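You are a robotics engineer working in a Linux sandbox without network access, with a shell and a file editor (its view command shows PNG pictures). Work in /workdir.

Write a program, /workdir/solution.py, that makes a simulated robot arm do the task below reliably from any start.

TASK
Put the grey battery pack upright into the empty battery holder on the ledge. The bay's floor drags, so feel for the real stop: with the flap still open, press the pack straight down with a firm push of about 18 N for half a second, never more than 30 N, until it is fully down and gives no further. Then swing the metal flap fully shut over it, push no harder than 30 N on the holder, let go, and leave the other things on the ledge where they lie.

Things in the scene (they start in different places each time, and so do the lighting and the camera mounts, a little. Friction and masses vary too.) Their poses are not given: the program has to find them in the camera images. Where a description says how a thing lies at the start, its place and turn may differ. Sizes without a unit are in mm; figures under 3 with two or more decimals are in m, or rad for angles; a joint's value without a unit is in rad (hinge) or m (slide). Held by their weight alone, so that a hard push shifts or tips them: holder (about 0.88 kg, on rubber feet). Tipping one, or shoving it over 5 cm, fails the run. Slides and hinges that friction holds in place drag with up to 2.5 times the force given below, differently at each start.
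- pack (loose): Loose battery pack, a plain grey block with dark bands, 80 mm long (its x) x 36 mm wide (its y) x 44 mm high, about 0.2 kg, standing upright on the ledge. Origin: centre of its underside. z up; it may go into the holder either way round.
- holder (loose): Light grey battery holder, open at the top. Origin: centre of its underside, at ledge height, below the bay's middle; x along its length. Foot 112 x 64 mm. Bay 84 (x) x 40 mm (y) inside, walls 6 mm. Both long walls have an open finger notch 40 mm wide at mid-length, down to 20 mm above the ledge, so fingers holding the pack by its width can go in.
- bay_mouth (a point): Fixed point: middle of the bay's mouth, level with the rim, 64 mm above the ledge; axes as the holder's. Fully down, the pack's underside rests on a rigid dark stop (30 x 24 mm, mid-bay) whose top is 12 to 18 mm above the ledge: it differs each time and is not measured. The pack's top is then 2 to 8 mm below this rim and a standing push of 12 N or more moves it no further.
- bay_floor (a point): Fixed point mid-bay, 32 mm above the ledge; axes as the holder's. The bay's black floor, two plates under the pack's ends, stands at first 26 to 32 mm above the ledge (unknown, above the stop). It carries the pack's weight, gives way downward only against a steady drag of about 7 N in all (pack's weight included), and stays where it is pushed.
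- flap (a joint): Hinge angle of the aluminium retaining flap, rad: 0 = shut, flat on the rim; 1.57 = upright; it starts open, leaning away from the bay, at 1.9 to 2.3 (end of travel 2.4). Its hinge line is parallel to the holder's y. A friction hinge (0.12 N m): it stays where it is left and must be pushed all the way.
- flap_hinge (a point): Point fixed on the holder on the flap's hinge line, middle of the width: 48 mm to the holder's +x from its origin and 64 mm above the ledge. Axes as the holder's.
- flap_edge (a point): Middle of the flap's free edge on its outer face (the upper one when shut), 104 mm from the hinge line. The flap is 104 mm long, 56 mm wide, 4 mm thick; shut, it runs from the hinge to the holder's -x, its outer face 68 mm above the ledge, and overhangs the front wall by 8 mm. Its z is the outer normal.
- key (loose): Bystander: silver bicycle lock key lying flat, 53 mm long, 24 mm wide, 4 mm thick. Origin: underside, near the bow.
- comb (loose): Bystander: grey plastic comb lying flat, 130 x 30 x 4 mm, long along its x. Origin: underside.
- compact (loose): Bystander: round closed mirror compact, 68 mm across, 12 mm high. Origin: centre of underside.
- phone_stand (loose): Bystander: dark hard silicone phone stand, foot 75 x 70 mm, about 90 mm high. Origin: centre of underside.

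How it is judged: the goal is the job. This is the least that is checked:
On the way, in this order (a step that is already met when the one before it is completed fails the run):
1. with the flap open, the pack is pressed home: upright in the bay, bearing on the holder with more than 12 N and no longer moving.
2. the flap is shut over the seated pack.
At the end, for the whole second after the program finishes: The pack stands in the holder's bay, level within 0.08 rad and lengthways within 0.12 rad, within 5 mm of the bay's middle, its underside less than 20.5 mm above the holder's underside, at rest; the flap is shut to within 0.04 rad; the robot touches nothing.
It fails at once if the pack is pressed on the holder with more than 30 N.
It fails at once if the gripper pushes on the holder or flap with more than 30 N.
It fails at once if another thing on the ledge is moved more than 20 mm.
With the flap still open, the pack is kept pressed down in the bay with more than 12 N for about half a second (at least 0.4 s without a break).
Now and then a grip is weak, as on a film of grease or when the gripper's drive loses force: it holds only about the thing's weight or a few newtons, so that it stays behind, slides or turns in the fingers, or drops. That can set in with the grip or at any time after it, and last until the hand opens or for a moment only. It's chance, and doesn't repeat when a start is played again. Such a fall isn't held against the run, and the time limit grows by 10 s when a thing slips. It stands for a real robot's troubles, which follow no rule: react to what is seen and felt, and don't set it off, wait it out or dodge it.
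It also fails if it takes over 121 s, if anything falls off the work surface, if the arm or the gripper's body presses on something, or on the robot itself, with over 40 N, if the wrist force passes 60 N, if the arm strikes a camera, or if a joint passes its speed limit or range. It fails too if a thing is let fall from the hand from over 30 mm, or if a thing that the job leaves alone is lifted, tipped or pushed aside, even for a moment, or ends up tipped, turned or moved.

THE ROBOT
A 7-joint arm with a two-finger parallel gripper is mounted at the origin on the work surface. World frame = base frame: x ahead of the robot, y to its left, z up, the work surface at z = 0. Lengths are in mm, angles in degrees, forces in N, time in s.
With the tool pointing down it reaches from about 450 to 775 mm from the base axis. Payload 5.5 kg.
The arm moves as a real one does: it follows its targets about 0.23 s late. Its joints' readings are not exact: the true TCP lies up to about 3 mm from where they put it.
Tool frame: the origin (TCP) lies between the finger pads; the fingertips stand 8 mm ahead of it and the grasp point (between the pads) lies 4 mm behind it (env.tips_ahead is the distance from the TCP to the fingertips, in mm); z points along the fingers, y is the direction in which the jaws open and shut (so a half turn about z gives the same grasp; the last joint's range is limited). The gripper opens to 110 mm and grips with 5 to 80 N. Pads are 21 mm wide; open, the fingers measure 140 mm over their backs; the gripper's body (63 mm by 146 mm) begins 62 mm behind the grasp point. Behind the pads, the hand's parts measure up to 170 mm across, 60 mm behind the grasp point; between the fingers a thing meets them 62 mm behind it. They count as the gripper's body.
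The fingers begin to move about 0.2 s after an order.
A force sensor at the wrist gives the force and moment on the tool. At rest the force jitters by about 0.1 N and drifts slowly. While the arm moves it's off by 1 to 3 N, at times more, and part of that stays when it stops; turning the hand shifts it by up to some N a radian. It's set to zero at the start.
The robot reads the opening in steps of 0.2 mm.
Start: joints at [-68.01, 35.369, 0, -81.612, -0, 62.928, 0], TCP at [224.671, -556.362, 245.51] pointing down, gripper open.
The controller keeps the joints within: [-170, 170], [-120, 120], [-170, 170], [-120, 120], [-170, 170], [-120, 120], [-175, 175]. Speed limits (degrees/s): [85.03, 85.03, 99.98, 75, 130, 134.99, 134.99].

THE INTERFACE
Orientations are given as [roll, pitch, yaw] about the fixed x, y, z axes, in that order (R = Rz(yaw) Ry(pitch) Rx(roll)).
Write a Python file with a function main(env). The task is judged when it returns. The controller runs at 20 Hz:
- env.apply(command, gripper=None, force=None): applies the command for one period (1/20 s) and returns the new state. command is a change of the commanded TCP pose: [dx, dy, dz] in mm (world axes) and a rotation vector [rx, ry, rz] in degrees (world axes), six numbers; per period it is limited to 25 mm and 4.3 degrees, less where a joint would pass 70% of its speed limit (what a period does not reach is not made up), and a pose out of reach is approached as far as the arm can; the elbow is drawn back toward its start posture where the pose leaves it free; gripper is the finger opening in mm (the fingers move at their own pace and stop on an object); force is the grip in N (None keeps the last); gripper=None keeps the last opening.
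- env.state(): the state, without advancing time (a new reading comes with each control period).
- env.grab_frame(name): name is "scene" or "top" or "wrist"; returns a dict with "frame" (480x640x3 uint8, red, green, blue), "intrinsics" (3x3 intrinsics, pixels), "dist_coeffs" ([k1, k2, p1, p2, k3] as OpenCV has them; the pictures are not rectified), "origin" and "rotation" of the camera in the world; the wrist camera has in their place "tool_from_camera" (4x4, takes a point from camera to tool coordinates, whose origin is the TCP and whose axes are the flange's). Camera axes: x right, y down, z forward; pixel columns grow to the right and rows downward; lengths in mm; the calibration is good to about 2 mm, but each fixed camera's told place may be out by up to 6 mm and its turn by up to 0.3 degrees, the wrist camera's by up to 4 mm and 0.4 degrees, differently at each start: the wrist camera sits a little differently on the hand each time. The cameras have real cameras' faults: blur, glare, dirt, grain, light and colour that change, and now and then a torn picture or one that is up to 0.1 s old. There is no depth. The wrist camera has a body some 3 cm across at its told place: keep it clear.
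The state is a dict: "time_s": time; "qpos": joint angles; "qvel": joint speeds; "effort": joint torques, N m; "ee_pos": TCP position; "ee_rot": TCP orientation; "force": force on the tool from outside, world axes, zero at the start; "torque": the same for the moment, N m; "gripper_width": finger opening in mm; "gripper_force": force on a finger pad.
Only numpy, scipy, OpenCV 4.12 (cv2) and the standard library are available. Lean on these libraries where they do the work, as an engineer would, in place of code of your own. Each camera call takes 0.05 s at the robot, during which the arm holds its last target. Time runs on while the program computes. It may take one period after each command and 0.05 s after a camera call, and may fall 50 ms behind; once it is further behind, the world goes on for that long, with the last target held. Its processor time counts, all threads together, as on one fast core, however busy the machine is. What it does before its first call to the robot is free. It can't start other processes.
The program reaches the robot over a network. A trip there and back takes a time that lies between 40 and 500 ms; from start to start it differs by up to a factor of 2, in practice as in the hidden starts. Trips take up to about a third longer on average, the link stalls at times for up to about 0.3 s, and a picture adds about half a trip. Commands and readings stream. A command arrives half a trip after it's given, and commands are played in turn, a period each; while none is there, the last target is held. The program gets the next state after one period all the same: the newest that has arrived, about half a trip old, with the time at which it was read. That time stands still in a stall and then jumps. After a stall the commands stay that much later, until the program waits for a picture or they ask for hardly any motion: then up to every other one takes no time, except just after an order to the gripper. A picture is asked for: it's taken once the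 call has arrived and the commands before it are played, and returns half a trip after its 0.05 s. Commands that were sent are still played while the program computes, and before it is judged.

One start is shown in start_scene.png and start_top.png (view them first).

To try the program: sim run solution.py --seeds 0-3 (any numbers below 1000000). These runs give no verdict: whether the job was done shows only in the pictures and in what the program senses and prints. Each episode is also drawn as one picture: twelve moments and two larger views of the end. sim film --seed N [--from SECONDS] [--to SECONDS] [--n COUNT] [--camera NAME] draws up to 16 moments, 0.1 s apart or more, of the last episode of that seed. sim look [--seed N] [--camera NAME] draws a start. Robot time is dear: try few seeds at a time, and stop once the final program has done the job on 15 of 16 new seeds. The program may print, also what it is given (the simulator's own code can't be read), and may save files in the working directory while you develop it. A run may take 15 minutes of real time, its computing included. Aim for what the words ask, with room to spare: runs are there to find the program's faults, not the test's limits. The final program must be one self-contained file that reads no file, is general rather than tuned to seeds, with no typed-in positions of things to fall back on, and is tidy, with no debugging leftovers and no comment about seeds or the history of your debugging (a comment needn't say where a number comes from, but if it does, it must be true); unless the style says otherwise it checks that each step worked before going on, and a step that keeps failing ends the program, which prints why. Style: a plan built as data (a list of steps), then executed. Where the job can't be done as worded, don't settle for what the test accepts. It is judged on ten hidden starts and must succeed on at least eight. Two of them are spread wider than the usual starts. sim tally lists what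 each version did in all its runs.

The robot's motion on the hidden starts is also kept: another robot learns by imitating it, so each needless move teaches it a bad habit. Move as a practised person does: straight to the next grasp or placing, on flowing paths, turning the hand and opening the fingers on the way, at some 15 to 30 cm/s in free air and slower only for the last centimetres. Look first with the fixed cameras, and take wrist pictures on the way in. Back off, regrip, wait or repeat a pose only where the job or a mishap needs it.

View /workdir/start_scene.png

View /workdir/start_top.png

```bash
cd /workdir; ls -la; sim --help; sim run --help; sim look --help; sim film --help; nproc; python3 -V
```

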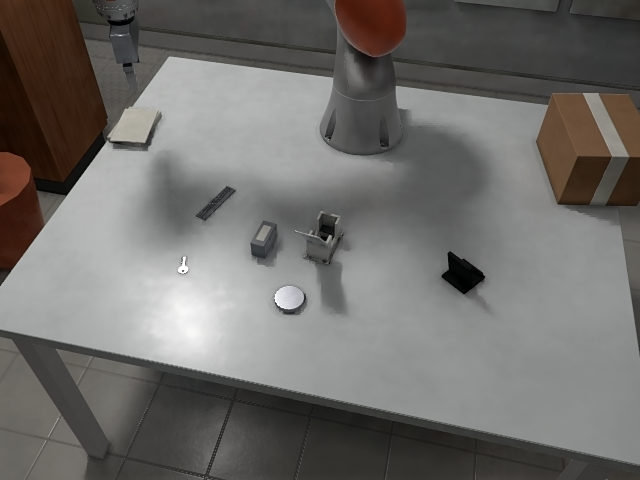

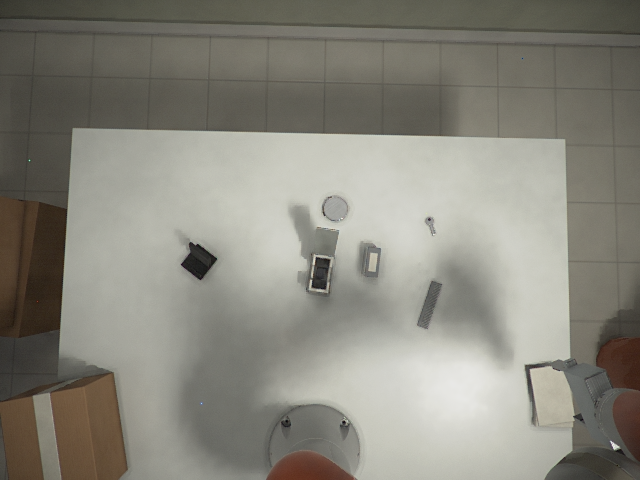

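```text
total 632
drwxr-xr-x  3 agent agent   4096 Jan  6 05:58 .
drwxr-xr-x 23 root  root    4096 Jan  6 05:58 ..
drwxr-xr-x  2 agent agent   4096 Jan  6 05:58 pics
-rw-r--r--  1 agent agent 285446 Jan  1  1970 start_scene.png
-rw-r--r--  1 agent agent 347473 Jan  1  1970 start_top.png
usage: sim [-h] {run,look,film,tally} ...

positional arguments:
  {run,look,film,tally}

options:
  -h, --help            show this help message and exit
usage: sim run [-h] [--seeds SEEDS] [--film] program

positional arguments:
  program

options:
  -h, --help     show this help message and exit
  --seeds SEEDS
  --film
usage: sim look [-h] [--seed SEED] [--camera CAMERA]

options:
  -h, --help       show this help message and exit
  --seed SEED
  --camera CAMERA
usage: sim film [-h] [--seed SEED] [--from START] [--to STOP] [--n N]
                [--camera CAMERA]

options:
  -h, --help       show this help message and exit
  --seed SEED
  --from START
  --to STOP
  --n N
  --camera CAMERA
4
Python 3.13.15
```

```bash
cd /workdir; for s in 1 2 3 4 5 6; do sim look --seed $s --camera top; done; sim look --seed 1 --camera wrist; sim look --seed 1; ls pics; python3 -c "import cv2,scipy,numpy;print(cv2.__version__,scipy.__version__,numpy.__version__)"; pip list 2>/dev/null; sim tally
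```

```text
picture: /workdir/pics/look_1.png
picture: /workdir/pics/look_2.png
picture: /workdir/pics/look_3.png
picture: /workdir/pics/look_4.png
picture: /workdir/pics/look_5.png
picture: /workdir/pics/look_6.png
picture: /workdir/pics/look_7.png
picture: /workdir/pics/look_8.png
look_1.png
look_2.png
look_3.png
look_4.png
look_5.png
look_6.png
look_7.png
look_8.png
4.12.0 1.16.1 2.3.5
no runs yet
```

```bash
cd /workdir; python3 -c "
import cv2,numpy as np
I=[cv2.imread(f'pics/look_{i}.png') for i in range(1,9)]
print([i.shape for i in I])
cv2.imwrite('m.png',np.vstack([np.hstack(I[0:3]),np.hstack(I[3:6])]))
"
```

View /workdir/m.png

View /workdir/pics/look_7.png

```text
[(480, 640, 3), (480, 640, 3), (480, 640, 3), (480, 640, 3), (480, 640, 3), (480, 640, 3), (480, 640, 3), (480, 640, 3)]
```

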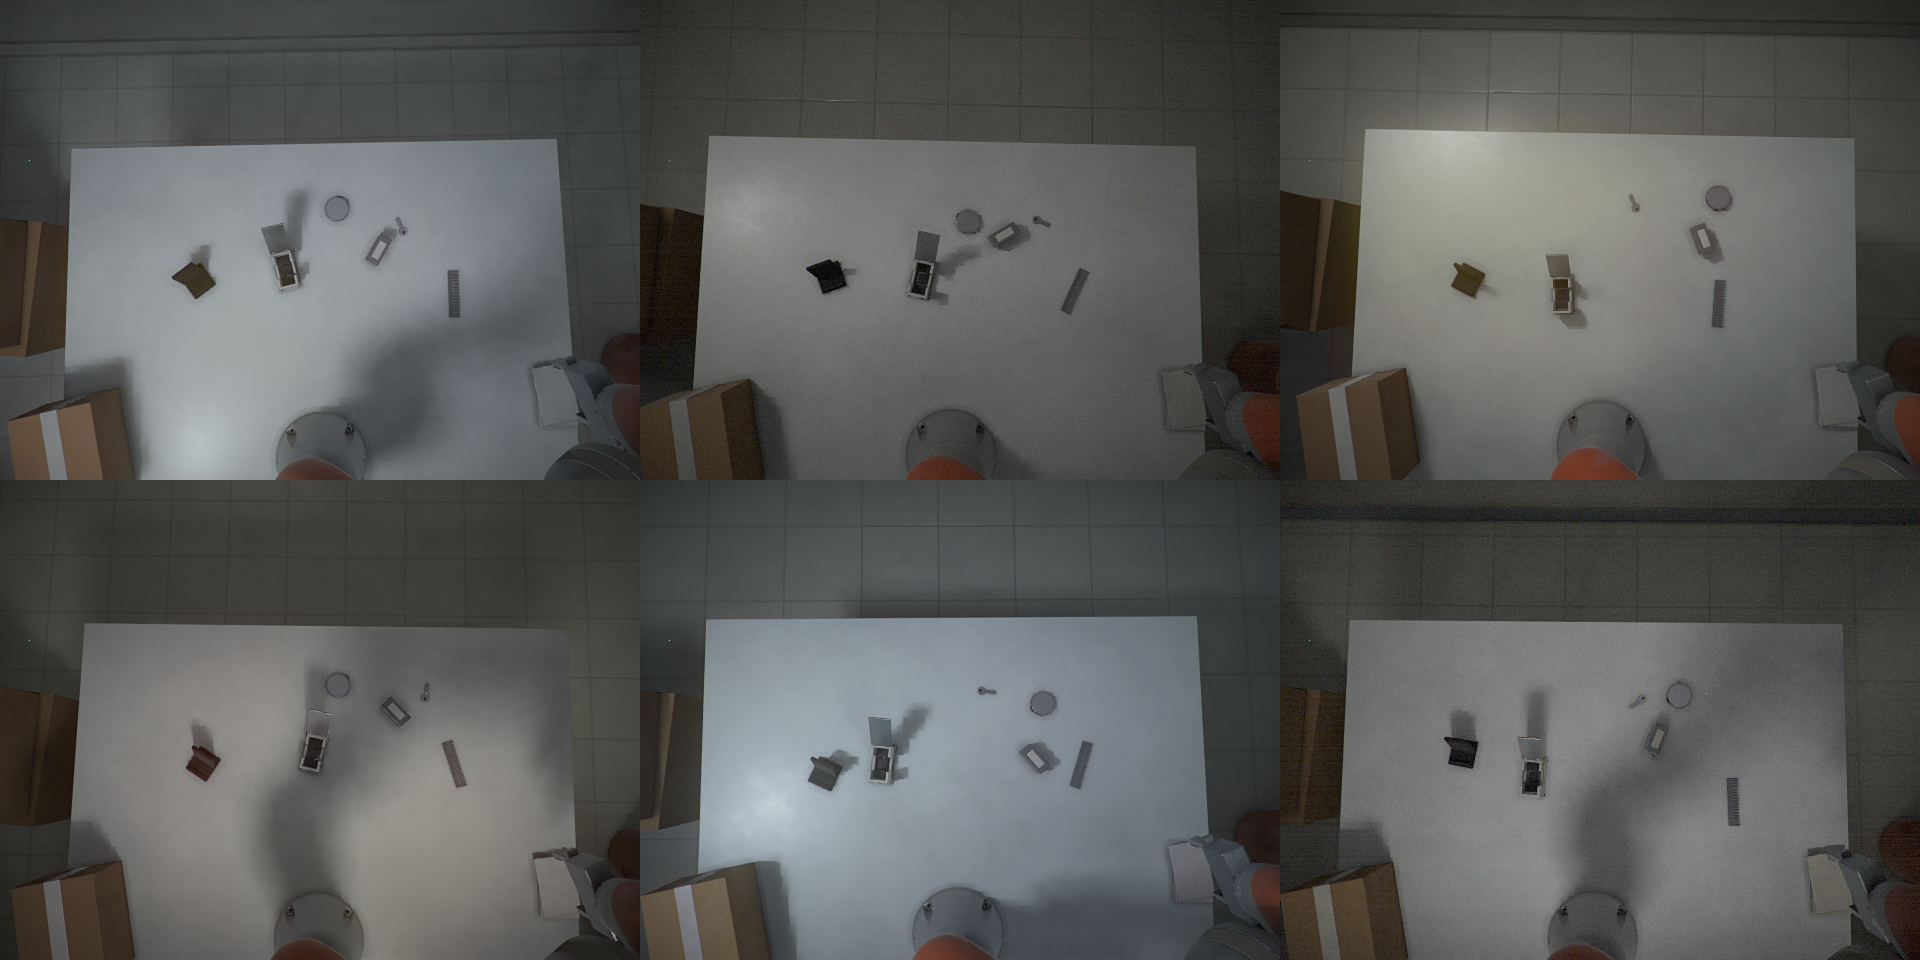

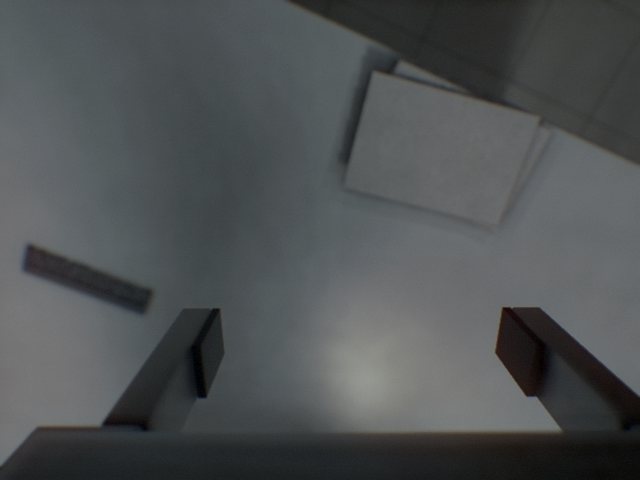

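```bash
cd /workdir; mkdir -p data; cat > grab.py <<'E'
import numpy as np, pickle, time, os
def main(env):
    s=env.state(); print(s, env.tips_ahead, [a for a in dir(env) if not a.startswith('_')])
    out={'s':s}
    for n in ['top','scene','wrist']:
        f=env.grab_frame(n); out[n]=f
        print(n,{k:(np.round(v,3).tolist() if k!='frame' else 0) for k,v in f.items()}, env.state()['time_s'])
    k=len([x for x in os.listdir('data') if x.startswith('g')])
    pickle.dump(out,open(f'data/g{k}_{int(out["top"]["origin"][0]*1000)}.pkl','wb'))
E
sim run grab.py --seeds 0-1; ls data
```

```text
seed 0: ran (2.76 s)
  peaks (forces smoothed over 0.04 s; joint_speed as a share of its limit): {'wrist_N': 0.03, 'joint_speed': 0.0}
  printed:
    {'time_s': 0.0, 'qpos': array([-6.80114457e+01,  3.53679367e+01,  2.59863240e-03, -8.16115672e+01,
            2.18341995e-06,  6.29244250e+01,  2.55519006e-03]), 'qvel': array([-0.23422484, -0.09045874, -0.17298521, -0.00208176,  0.09193854,
            0.32234407,  0.03522867]), 'effort': array([-1.30636734e-02, -6.00086855e+01, -5.22692730e-01,  2.47045591e+01,
           -6.50433220e-01,  5.51329496e-03,  1.26532714e-02]), 'ee_pos': array([ 224.68965906, -556.37911124,  245.5214656 ]), 'ee_rot': array([1.79998490e+02, 9.60709927e-02, 1.11988115e+02]), 'force': array([0., 0., 0.]), 'torque': array([-0.00146493, -0.00094757, -0.00220349]), 'gripper_force': 0.0, 'gripper_width': 110.432} 8.0 ['Unreachable', 'apply', 'grab_frame', 'state', 'tips_ahead']
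    top {'frame': 0, 'intrinsics': [[455.2, 0.0, 319.5], [0.0, 455.2, 239.5], [0.0, 0.0, 1.0]], 'dist_coeffs': [-0.0, 0.0, 0.0, 0.0, 0.0], 'origin': [483.608, -11.048, 1252.922], 'rotation': [-175.229, -0.119, -90.421]} 0.325
    scene {'frame': 0, 'intrinsics': [[608.2, 0.0, 311.5], [0.0, 608.2, 248.0], [0.0, 0.0, 1.0]], 'dist_coeffs': [0.015, 0.0, 0.0, 0.0, 0.0], 'origin': [1417.885, 203.401, 1092.096], 'rotation': [-138.201, -0.395, 103.647]} 0.8333
    wrist {'frame': 0, 'intrinsics': [[393.75, 0.0, 322.88], [0.0, 393.2, 241.4], [0.0, 0.0, 1.0]], 'dist_coeffs': [-0.055, 0.061, -0.0, 0.001, -0.021], 'tool_from_camera': [[-0.001, 0.949, 0.315, -82.028], [-1.0, -0.001, 0.001, 18.518], [0.002, -0.315, 0.949, -130.207], [0.0, 0.0, 0.0, 1.0]]} 1.2833
seed 1: ran (2.32 s)
  peaks (forces smoothed over 0.04 s; joint_speed as a share of its limit): {'wrist_N': 0.03, 'joint_speed': 0.0}
  printed:
    {'time_s': 0.0, 'qpos': array([-6.80098030e+01,  3.53694422e+01,  3.07756542e-04, -8.16132023e+01,
            4.66222892e-04,  6.29287700e+01, -6.91704836e-04]), 'qvel': array([-0.20170601, -0.00787254,  0.25128615,  0.19029807,  0.11985293,
            0.15354593,  0.098939  ]), 'effort': array([-1.12345408e-02, -5.99950750e+01, -5.16149674e-01,  2.47207608e+01,
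           -6.38309174e-01,  1.07406740e-02,  1.24401678e-02]), 'ee_pos': array([ 224.67302281, -556.34598891,  245.4954807 ]), 'ee_rot': array([1.79999407e+02, 8.85854715e-02, 1.11990927e+02]), 'force': array([0., 0., 0.]), 'torque': array([ 0.00217442, -0.00497498,  0.0014719 ]), 'gripper_force': 0.0, 'gripper_width': 110.432} 8.0 ['Unreachable', 'apply', 'grab_frame', 'state', 'tips_ahead']
    top {'frame': 0, 'intrinsics': [[455.2, 0.0, 319.5], [0.0, 455.2, 239.5], [0.0, 0.0, 1.0]], 'dist_coeffs': [-0.0, 0.0, 0.0, 0.0, 0.0], 'origin': [466.102, -0.476, 1273.982], 'rotation': [-174.674, 0.149, -91.153]} 0.25
    scene {'frame': 0, 'intrinsics': [[608.2, 0.0, 311.5], [0.0, 608.2, 248.0], [0.0, 0.0, 1.0]], 'dist_coeffs': [0.015, 0.0, 0.0, 0.0, 0.0], 'origin': [1420.679, 181.988, 1053.721], 'rotation': [-137.52, -0.404, 101.754]} 0.55
    wrist {'frame': 0, 'intrinsics': [[393.75, 0.0, 322.88], [0.0, 393.2, 241.4], [0.0, 0.0, 1.0]], 'dist_coeffs': [-0.055, 0.061, -0.0, 0.001, -0.021], 'tool_from_camera': [[-0.001, 0.949, 0.315, -82.028], [-1.0, -0.001, 0.001, 18.515], [0.002, -0.315, 0.949, -130.211], [0.0, 0.0, 0.0, 1.0]]} 0.8667
2 run
g0_466101.pkl
g1_483607.pkl
```

```bash
cd /workdir; rm data/*; cat > grab.py <<'E'
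import numpy as np, pickle
def main(env):
    out={'s':env.state()}
    for n in ['top','scene','wrist']:
        out[n]=env.grab_frame(n)
    k=int(out["top"]["origin"][0]*1000)
    print(k, env.state()['time_s'])
    pickle.dump(out,open(f'data/g{k}.pkl','wb'))
E
sim run grab.py --seeds 0-15 | grep -v peaks | paste - - - | tee data/map.txt
python3 - <<'E'
import re,os,pickle,cv2,numpy as np
for l in open('data/map.txt'):
    m=re.match(r'seed (\d+).*printed:\s+(\d+)',l)
    if m: os.rename(f'data/g{m[2]}.pkl',f'data/s{m[1]}.pkl')
T=[];S=[]
for i in range(16):
    d=pickle.load(open(f'data/s{i}.pkl','rb'))
    T.append(cv2.resize(d['top']['frame'][160:350,160:490,::-1],None,fx=1.5,fy=1.5,interpolation=cv2.INTER_CUBIC))
    S.append(cv2.resize(d['scene']['frame'][150:340,150:480,::-1],None,fx=1.5,fy=1.5,interpolation=cv2.INTER_CUBIC))
cv2.imwrite('m.png',np.vstack([np.hstack(T[i:i+4]) for i in range(0,16,4)]))
cv2.imwrite('m2.png',np.vstack([np.hstack(S[i:i+4]) for i in range(0,16,4)]))
E
```

View /workdir/m.png

View /workdir/m2.png

```text
seed 0: ran (2.76 s)	  printed:	    483607 1.2833
seed 1: ran (2.48 s, 0.05 s of it while the program computed)	  printed:	    466101 1.0667
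seed 2: ran (2.39 s, 0.06 s of it while the program computed)	  printed:	    477531 0.9667
seed 3: ran (2.28 s)	  printed:	    490561 0.9
seed 4: ran (2.57 s)	  printed:	    467158 1.1583
seed 5: ran (2.68 s)	  printed:	    476055 1.25
seed 6: ran (2.35 s)	  printed:	    503221 0.95
seed 7: ran (2.8 s)	  printed:	    462898 1.275
seed 8: ran (2.83 s)	  printed:	    498054 1.4
seed 9: ran (2.98 s)	  printed:	    476467 1.5083
seed 10: ran (2.57 s)	  printed:	    502908 1.125
seed 11: ran (2.28 s)	  printed:	    473063 0.8833
seed 12: ran (2.63 s)	  printed:	    485689 1.1917
seed 13: ran (2.66 s)	  printed:	    500389 1.2417
seed 14: ran (2.28 s)	  printed:	    497256 0.9
seed 15: ran (2.33 s)	  printed:	    473520 0.9083
16 run
```

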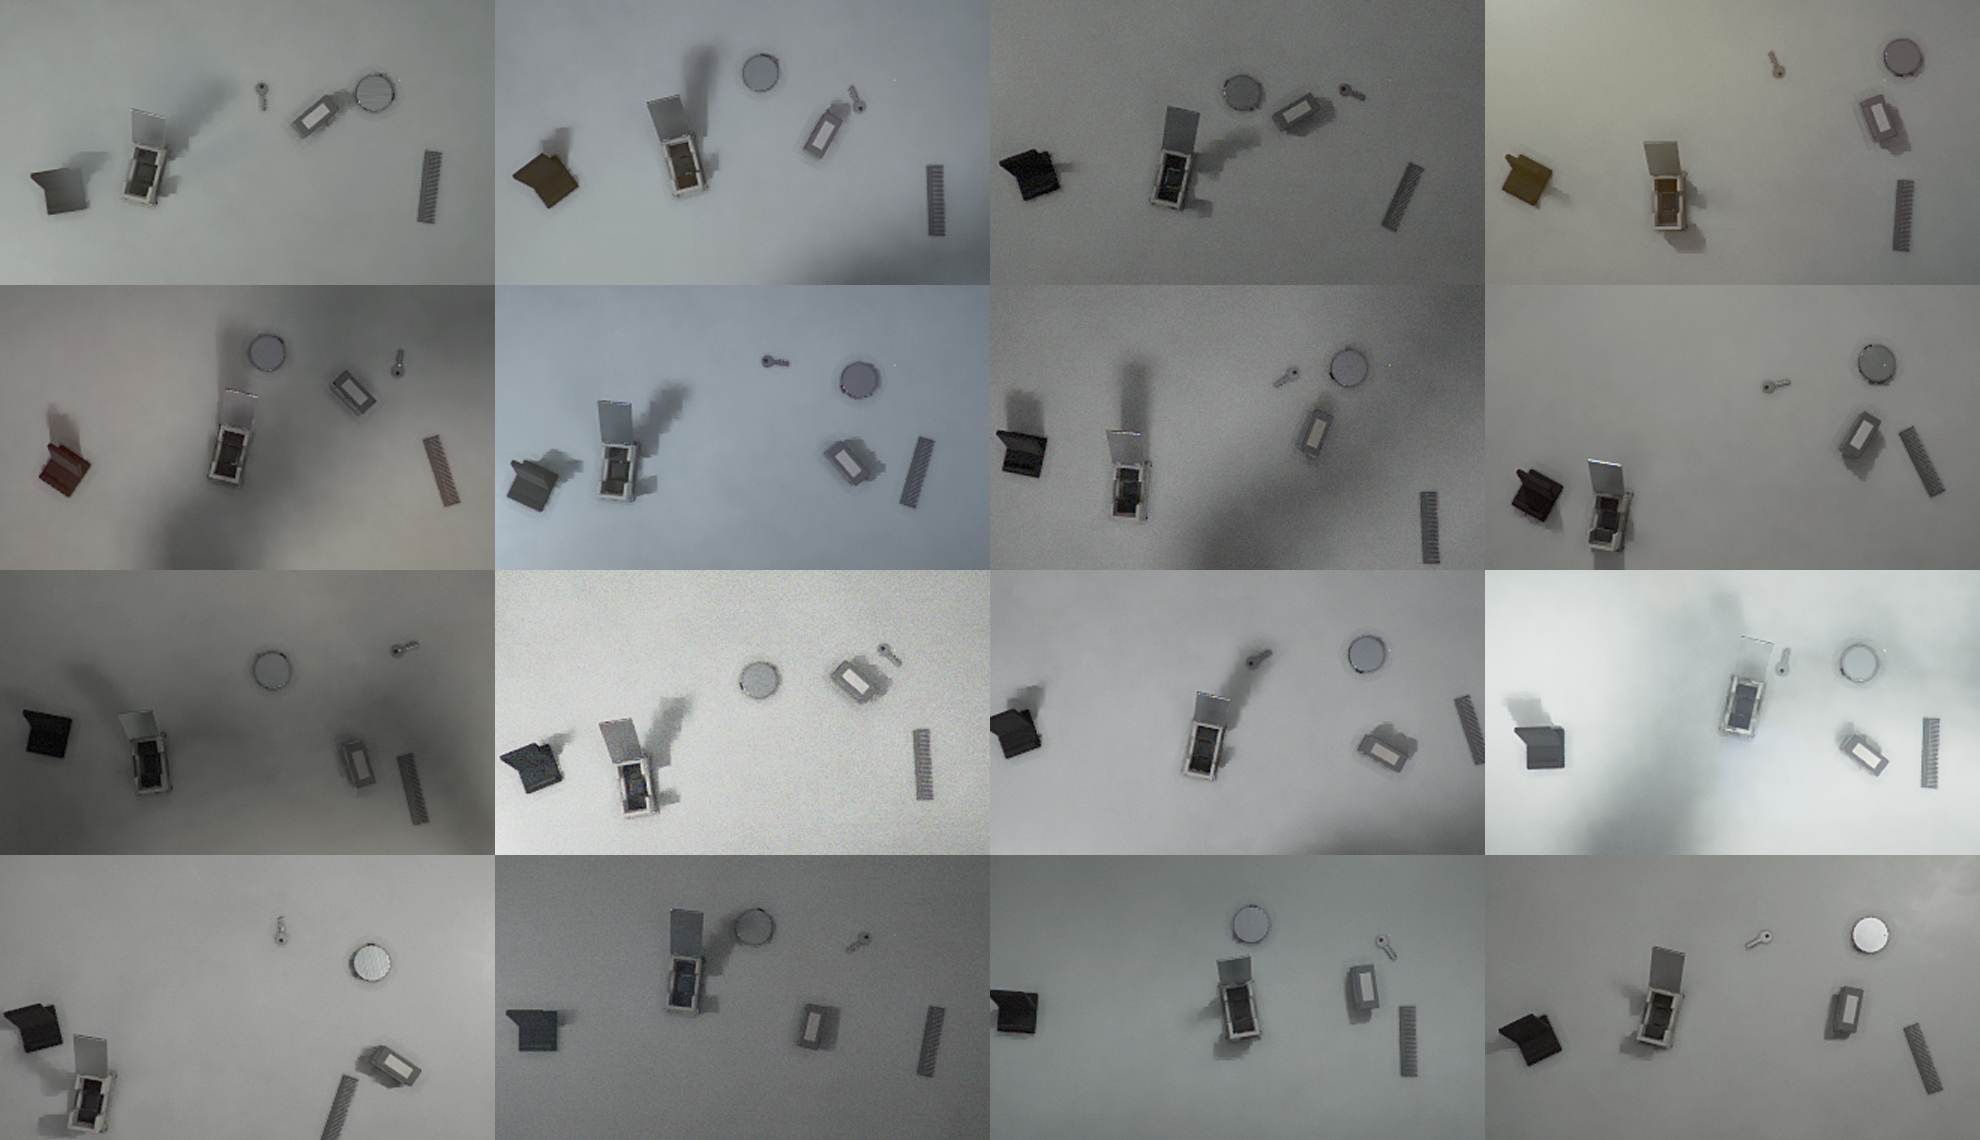

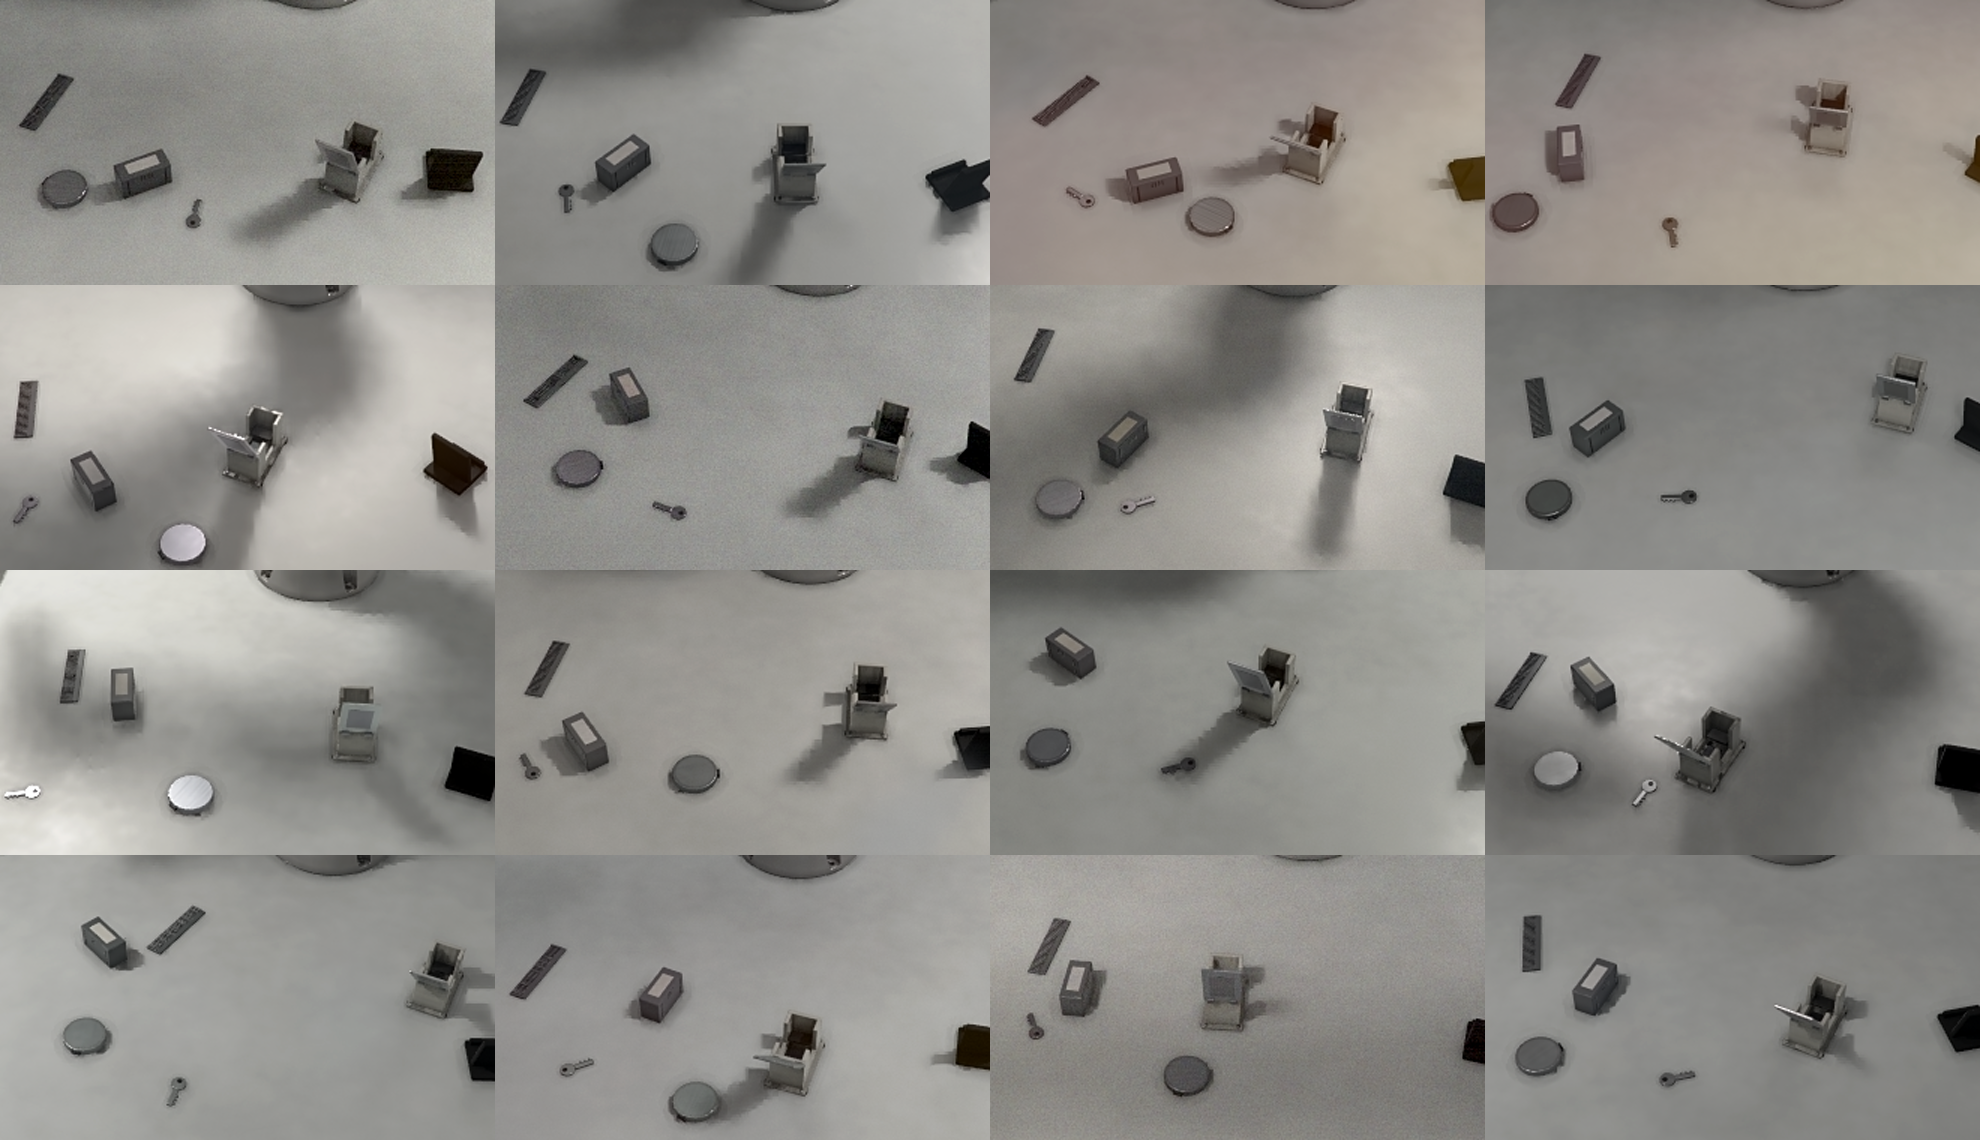

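```bash
cd /workdir; cat > vis0.py <<'E'
import numpy as np, cv2, math
from scipy.spatial.transform import Rotation as Rot
def pose(p=(0,0,0),R=None):
    T=np.eye(4); T[:3,3]=p
    if R is not None: T[:3,:3]=R
    return T
def rpy(a): return Rot.from_euler('xyz',a,degrees=True).as_matrix()
def flat(x,y,yaw,z=0): return pose((x,y,z),rpy((0,0,yaw)))
def xf(T,P): return np.asarray(P,float)@T[:3,:3].T+T[:3,3]
class View:
    def __init__(s,f,tool=None):
        s.K=np.array(f['intrinsics'],float); s.D=np.array(f['dist_coeffs'],float); s.rgb=f['frame']
        s.T=pose(f['origin'],rpy(f['rotation'])) if tool is None else tool@np.array(f['tool_from_camera'])
        s.img=np.log(cv2.cvtColor(f['frame'],cv2.COLOR_RGB2GRAY).astype(np.float32)+12)
    def project(s,P):
        c=xf(np.linalg.inv(s.T),P); x=c[...,0]/c[...,2]; y=c[...,1]/c[...,2]; r=x*x+y*y
        k1,k2,p1,p2,k3=s.D; g=1+r*(k1+r*(k2+r*k3))
        u=x*g+2*p1*x*y+p2*(r+2*x*x); v=y*g+p1*(r+2*y*y)+2*p2*x*y
        return np.stack([s.K[0,0]*u+s.K[0,2],s.K[1,1]*v+s.K[1,2]],-1)
    def plan(s,T,xs,ys,img=None):
        X,Y=np.meshgrid(xs,ys); uv=s.project(xf(T,np.stack([X,Y,0*X],-1))).astype(np.float32)
        return cv2.remap(s.img if img is None else img,uv[...,0],uv[...,1],cv2.INTER_LINEAR,borderMode=cv2.BORDER_REPLICATE)
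CELL=2.5
def template(boxes,half):
    f=5; nx,ny=[2*int(round(h/CELL))+1 for h in half]
    X,Y=np.meshgrid((np.arange(nx*f)-(nx*f-1)/2)*CELL/f,(np.arange(ny*f)-(ny*f-1)/2)*CELL/f)
    t=np.zeros(X.shape,np.float32)
    for hx,hy,v in boxes: t[(abs(X)<hx)&(abs(Y)<hy)]=v
    return cv2.GaussianBlur(cv2.resize(t,(nx,ny),interpolation=cv2.INTER_AREA),(0,0),0.6)
PACK=(template([(40,18,-1),(25,10,0)],(44,22)),44)
HOLD=(template([(48,26,0),(42,20,-1)],(47,25)),64)
def search(v,model,n=3):
    t,z=model
    xs=np.arange(260,880,CELL); ys=np.arange(-520,520,CELL)
    im=cv2.GaussianBlur(v.plan(flat(0,0,0,z),xs,ys),(0,0),0.6)
    out=[]
    for a in range(0,180,10):
        M=cv2.getRotationMatrix2D((0,0),a,1); C=np.array([[0,0],[len(xs),0],[0,len(ys)],[len(xs),len(ys)]])@M[:,:2].T
        M[:,2]=-C.min(0); r=cv2.warpAffine(im,M,tuple(np.ceil(np.ptp(C,axis=0)).astype(int)))
        s=cv2.matchTemplate(r,t,cv2.TM_CCOEFF_NORMED)
        M[:,2]-=(np.array(t.shape[::-1])-1)/2
        out.append(cv2.warpAffine(s,M,im.shape[::-1],flags=cv2.WARP_INVERSE_MAP|cv2.INTER_LINEAR))
    out=np.array(out); b=out.max(0); res=[]
    for k in range(n):
        i,j=np.unravel_index(b.argmax(),b.shape); res.append((round(float(b[i,j]),2),xs[j].item(),ys[i].item(),int(out[:,i,j].argmax()*10))); cv2.circle(b,(int(j),int(i)),16,0,-1)
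    return res
if __name__=='__main__':
    import pickle,time
    A=[]
    for i in range(16):
        d=pickle.load(open(f'data/s{i}.pkl','rb')); v=View(d['top']); t=time.process_time()
        p=search(v,PACK,2);h=search(v,HOLD,2); print(i,p,h,round(time.process_time()-t,2))
        g=np.arange(-70,70,.6)
        A.append(np.vstack([v.plan(flat(*p[0][1:],44),g,g[40:-40],v.rgb),v.plan(flat(*h[0][1:],64),g,g[40:-40],v.rgb)])[...,::-1])
    cv2.imwrite('m.png',np.vstack([np.hstack(A[:8]),np.hstack(A[8:])]))
E
python3 vis0.py
```

View /workdir/m.png

```text
0 [(0.73, 590.0, -150.0, 130), (0.5, 492.5, 157.5, 170)] [(0.83, 492.5, 155.0, 170), (0.74, 485.0, -345.0, 170)] 0.41
1 [(0.74, 552.5, -160.0, 150), (0.58, 500.0, 95.0, 10)] [(0.87, 500.0, 95.0, 10), (0.72, 407.5, -350.0, 0)] 0.33
2 [(0.68, 480.0, 90.0, 170), (0.6, 605.0, -137.5, 120)] [(0.89, 480.0, 87.5, 170), (0.71, 472.5, -332.5, 160)] 0.3
3 [(0.54, 572.5, -270.0, 20), (0.54, 412.5, 112.5, 0)] [(0.86, 412.5, 112.5, 0), (0.73, 377.5, -307.5, 0)] 0.3
4 [(0.79, 612.5, -200.0, 40), (0.57, 497.5, 22.5, 170)] [(0.87, 495.0, 22.5, 170), (0.73, 492.5, -345.0, 20)] 0.33
5 [(0.66, 465.0, -212.5, 40), (0.51, 457.5, 200.0, 170)] [(0.82, 457.5, 197.5, 170), (0.74, 467.5, -337.5, 160)] 0.33
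6 [(0.74, 537.5, -172.5, 160), (0.49, 662.5, -222.5, 140)] [(0.81, 430.0, 160.0, 0), (0.78, 575.0, 152.5, 0)] 0.38
7 [(0.61, 532.5, -232.5, 150), (0.46, 660.0, -257.5, 10)] [(0.76, 372.5, 210.0, 170), (0.72, 467.5, -345.0, 30)] 0.35
8 [(0.74, 450.0, -242.5, 20), (0.48, 442.5, 135.0, 10)] [(0.85, 445.0, 135.0, 10), (0.73, 432.5, -327.5, 10)] 0.32
9 [(0.58, 422.5, 177.5, 10), (0.56, 602.5, -227.5, 50)] [(0.81, 422.5, 175.0, 10), (0.72, 470.0, -337.5, 0)] 0.31
10 [(0.6, 450.0, -300.0, 60), (0.59, 447.5, 27.5, 170)] [(0.9, 447.5, 27.5, 170), (0.72, 515.0, -445.0, 20)] 0.34
11 [(0.71, 460.0, -245.0, 50), (0.53, 550.0, -25.0, 170)] [(0.86, 550.0, -25.0, 170), (0.69, 485.0, -357.5, 0)] 0.32
12 [(0.52, 420.0, -295.0, 50), (0.49, 355.0, 252.5, 170)] [(0.79, 355.0, 247.5, 170), (0.72, 322.5, -177.5, 160)] 0.34
13 [(0.67, 485.0, -140.0, 170), (0.65, 565.0, 92.5, 170)] [(0.85, 562.5, 92.5, 170), (0.75, 480.0, -165.0, 170)] 0.35
14 [(0.57, 542.5, -257.5, 10), (0.56, 495.0, -30.0, 10)] [(0.88, 497.5, -30.0, 10), (0.72, 425.0, -327.5, 0)] 0.3
15 [(0.56, 492.5, 130.0, 170), (0.51, 512.5, -215.0, 170)] [(0.86, 492.5, 127.5, 170), (0.72, 405.0, -347.5, 20)] 0.35
```

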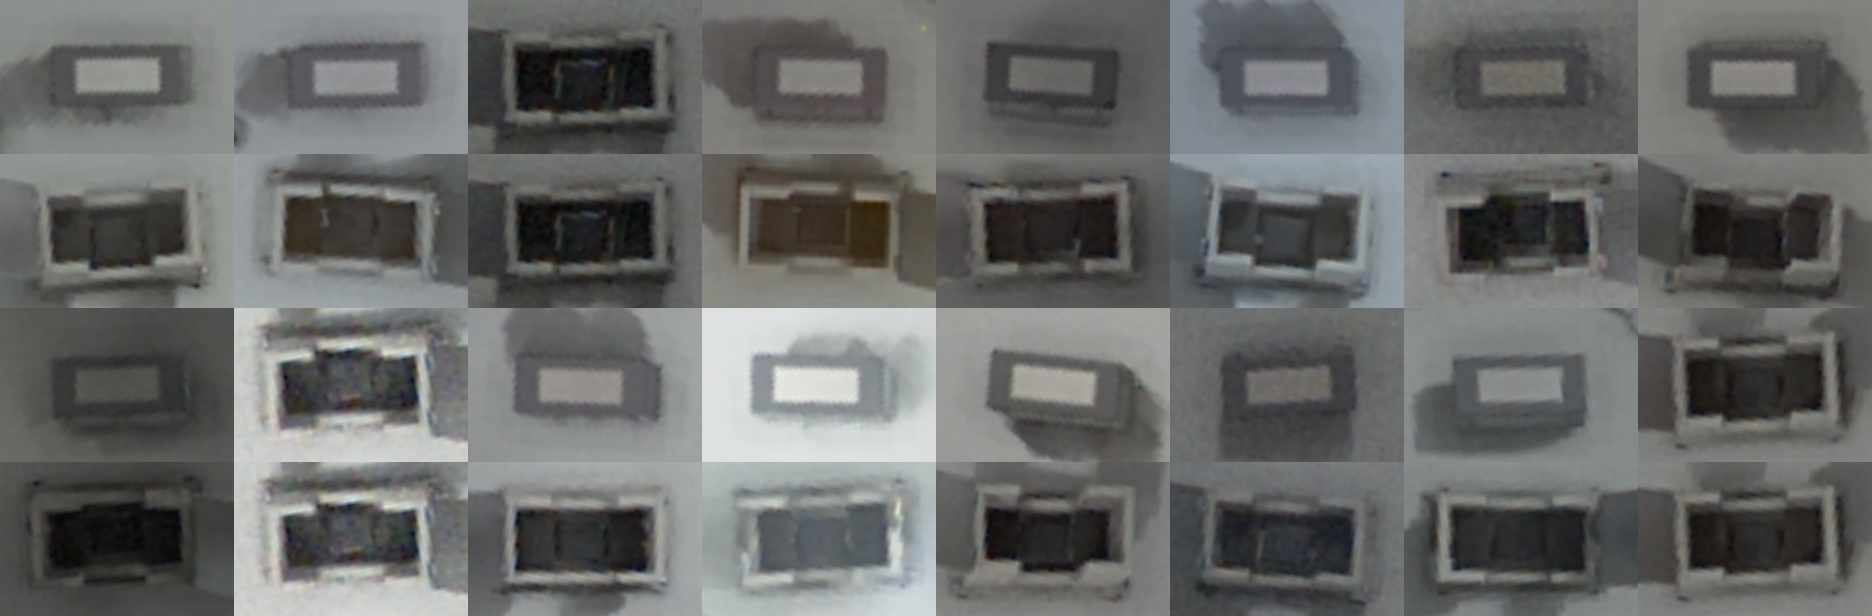

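```bash
cd /workdir; python3 - <<'E'
s=open('vis0.py').read().replace("(25,10,0)],(44,22))","(25,11,0)],(37,15))")
open('vis0.py','w').write(s)
E
python3 vis0.py | cut -c1-80
cat > mot0.py <<'E'
DT=0.05
R0=np.diag([-1.,1,-1])
def hand(q): return pose(q[:3],rpy((0,q[4],q[3]))@R0)
class Arm:
    def __init__(s,env):
        s.env=env; s.s=env.state(); s.T=s.tool(); R=s.T[:3,:3]@R0; e=Rot.from_matrix(R).as_euler('xyz',degrees=True)
        s.q=np.r_[s.T[:3,3],e[2],e[1]]; s.log=[]
    def tool(s): return pose(s.s['ee_pos'],rpy(s.s['ee_rot']))
    def step(s,q,g=None,f=None):
        T=hand(q); d=np.r_[T[:3,3]-s.T[:3,3],Rot.from_matrix(T[:3,:3]@s.T[:3,:3].T).as_rotvec(degrees=True)]
        s.s=s.env.apply(d,gripper=g,force=f); s.T=T; s.q=np.array(q,float); s.log.append((s.q,s.s))
    def hold(s,n,g=None,f=None):
        for i in range(n): s.step(s.q,g,f)
    def go(s,q,v=200,g=None):
        q0=s.q; d=np.array(q)-q0; n=int(max(np.linalg.norm(d[:3])/v,abs(d[3])/50,abs(d[4])/30,.4)/DT)+1
        for i in range(1,n+1): u=i/n; s.step(q0+d*(3*u*u-2*u**3),g)
    def pic(s):
        f=s.env.grab_frame('wrist'); s.s=s.env.state(); return f,s.tool(),s.s
E
(sed '/^if __name__/,$d' vis0.py; cat mot0.py; cat <<'E'
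import pickle
def main(env):
    a=Arm(env); top=env.grab_frame('top'); v=View(top); P={'top':top}
    h=search(v,HOLD,1)[0]; p=[c for c in search(v,PACK,2) if np.hypot(c[1]-h[1],c[2]-h[2])>60][0]
    w=lambda y:(y+90)%180-90
    print(h,p); hy=w(h[3]); py=w(p[3]); L=-6
    a.go([p[1],p[2],120,py,L],g=70); a.hold(12); P['pack']=a.pic()
    a.go([p[1],p[2],37,py,L],100); a.hold(6); a.hold(24,20,50); P['grip']=a.pic()
    f0=a.s['force'][2]
    for i in range(12):
        a.step(a.q+[0,0,-.2,0,0]); a.hold(14)
        print(round(a.q[2],2),a.s['ee_pos'].round(2),a.s['force'].round(1))
        if a.s['force'][2]-f0>14: break
    a.hold(20); print(round(a.q[2],2),a.s['ee_pos'].round(2),a.s['force'].round(1))
    a.go([p[1],p[2],135,py,L],150)
    q=xf(flat(h[1],h[2],hy),[0,-60,135]); a.go([*q,hy,L]); a.hold(12); P['look']=a.pic()
    a.go([h[1],h[2],125,hy,L]); a.hold(12); P['over']=a.pic(); P['scene']=env.grab_frame('scene')
    P['log']=a.log; P['h']=h; P['p']=p
    pickle.dump(P,open(f'data/e{int(top["origin"][0]*1000)}.pkl','wb'))
E
) > ex1.py; sim run ex1.py --seeds 1-2
```

```text
0 [(0.96, 590.0, -150.0, 130), (0.77, 472.5, 10.0, 60)] [(0.83, 492.5, 155.0, 17
1 [(0.94, 550.0, -157.5, 150), (0.75, 735.0, -32.5, 120)] [(0.87, 500.0, 95.0, 1
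2 [(0.94, 605.0, -135.0, 120), (0.76, 467.5, 35.0, 170)] [(0.89, 480.0, 87.5, 17
3 [(0.97, 572.5, -270.0, 20), (0.73, 377.5, 260.0, 140)] [(0.86, 412.5, 112.5, 0
4 [(0.92, 612.5, -202.5, 40), (0.73, 427.5, -297.5, 20)] [(0.87, 495.0, 22.5, 17
5 [(0.97, 465.0, -212.5, 40), (0.78, 355.0, 472.5, 50)] [(0.82, 457.5, 197.5, 17
6 [(0.95, 537.5, -172.5, 160), (0.66, 352.5, 175.0, 80)] [(0.81, 430.0, 160.0, 0
7 [(0.96, 532.5, -232.5, 150), (0.76, 582.5, -95.0, 130)] [(0.76, 372.5, 210.0, 
8 [(0.92, 450.0, -242.5, 20), (0.78, 482.5, 222.5, 30)] [(0.85, 445.0, 135.0, 10
9 [(0.96, 600.0, -227.5, 50), (0.7, 435.0, 122.5, 10)] [(0.81, 422.5, 175.0, 10)
10 [(0.95, 447.5, -302.5, 60), (0.74, 567.5, 407.5, 100)] [(0.9, 447.5, 27.5, 17
11 [(0.92, 460.0, -245.0, 50), (0.72, 610.0, 50.0, 170)] [(0.86, 550.0, -25.0, 1
12 [(0.94, 420.0, -295.0, 60), (0.71, 355.0, 305.0, 170)] [(0.79, 355.0, 247.5, 
13 [(0.94, 485.0, -140.0, 170), (0.65, 530.0, 195.0, 10)] [(0.85, 562.5, 92.5, 1
14 [(0.95, 542.5, -257.5, 10), (0.76, 450.0, -157.5, 120)] [(0.88, 497.5, -30.0,
15 [(0.96, 512.5, -215.0, 170), (0.79, 755.0, -392.5, 80)] [(0.86, 492.5, 127.5,
seed 1: ran (15.6 s, 0.57 s of it while the program computed)
  peaks (forces smoothed over 0.04 s; joint_speed as a share of its limit): {'wrist_N': 18.37, 'joint_speed': 0.34}
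  printed:
    (0.87, 500.0, 95.0, 10) (0.94, 550.0, -157.5, 150)
    36.8 [ 550.01 -157.55   37.02] [-3.5  1.6 10.9]
    36.6 [ 550.14 -157.55   36.99] [-4.9  2.2 17.5]
    36.6 [ 550.12 -157.55   36.97] [-5.   2.2 17.6]
seed 2: ran (16.55 s, 0.4 s of it while the program computed)
  peaks (forces smoothed over 0.04 s; joint_speed as a share of its limit): {'wrist_N': 20.08, 'joint_speed': 0.5}
  printed:
    (0.89, 480.0, 87.5, 170) (0.94, 605.0, -135.0, 120)
    36.8 [ 605.08 -135.04   37.05] [-1.9  0.7  8.7]
    36.6 [ 605.23 -135.05   37.05] [-2.9  1.1 14. ]
    36.4 [ 605.29 -135.06   36.98] [-4.   1.5 19.4]
    36.4 [ 605.27 -135.07   36.97] [-4.2  1.5 19.4]
seed 1 drawn, picture: /workdir/pics/film_20_1.png
seed 2 drawn, picture: /workdir/pics/film_20_2.png
2 run
```

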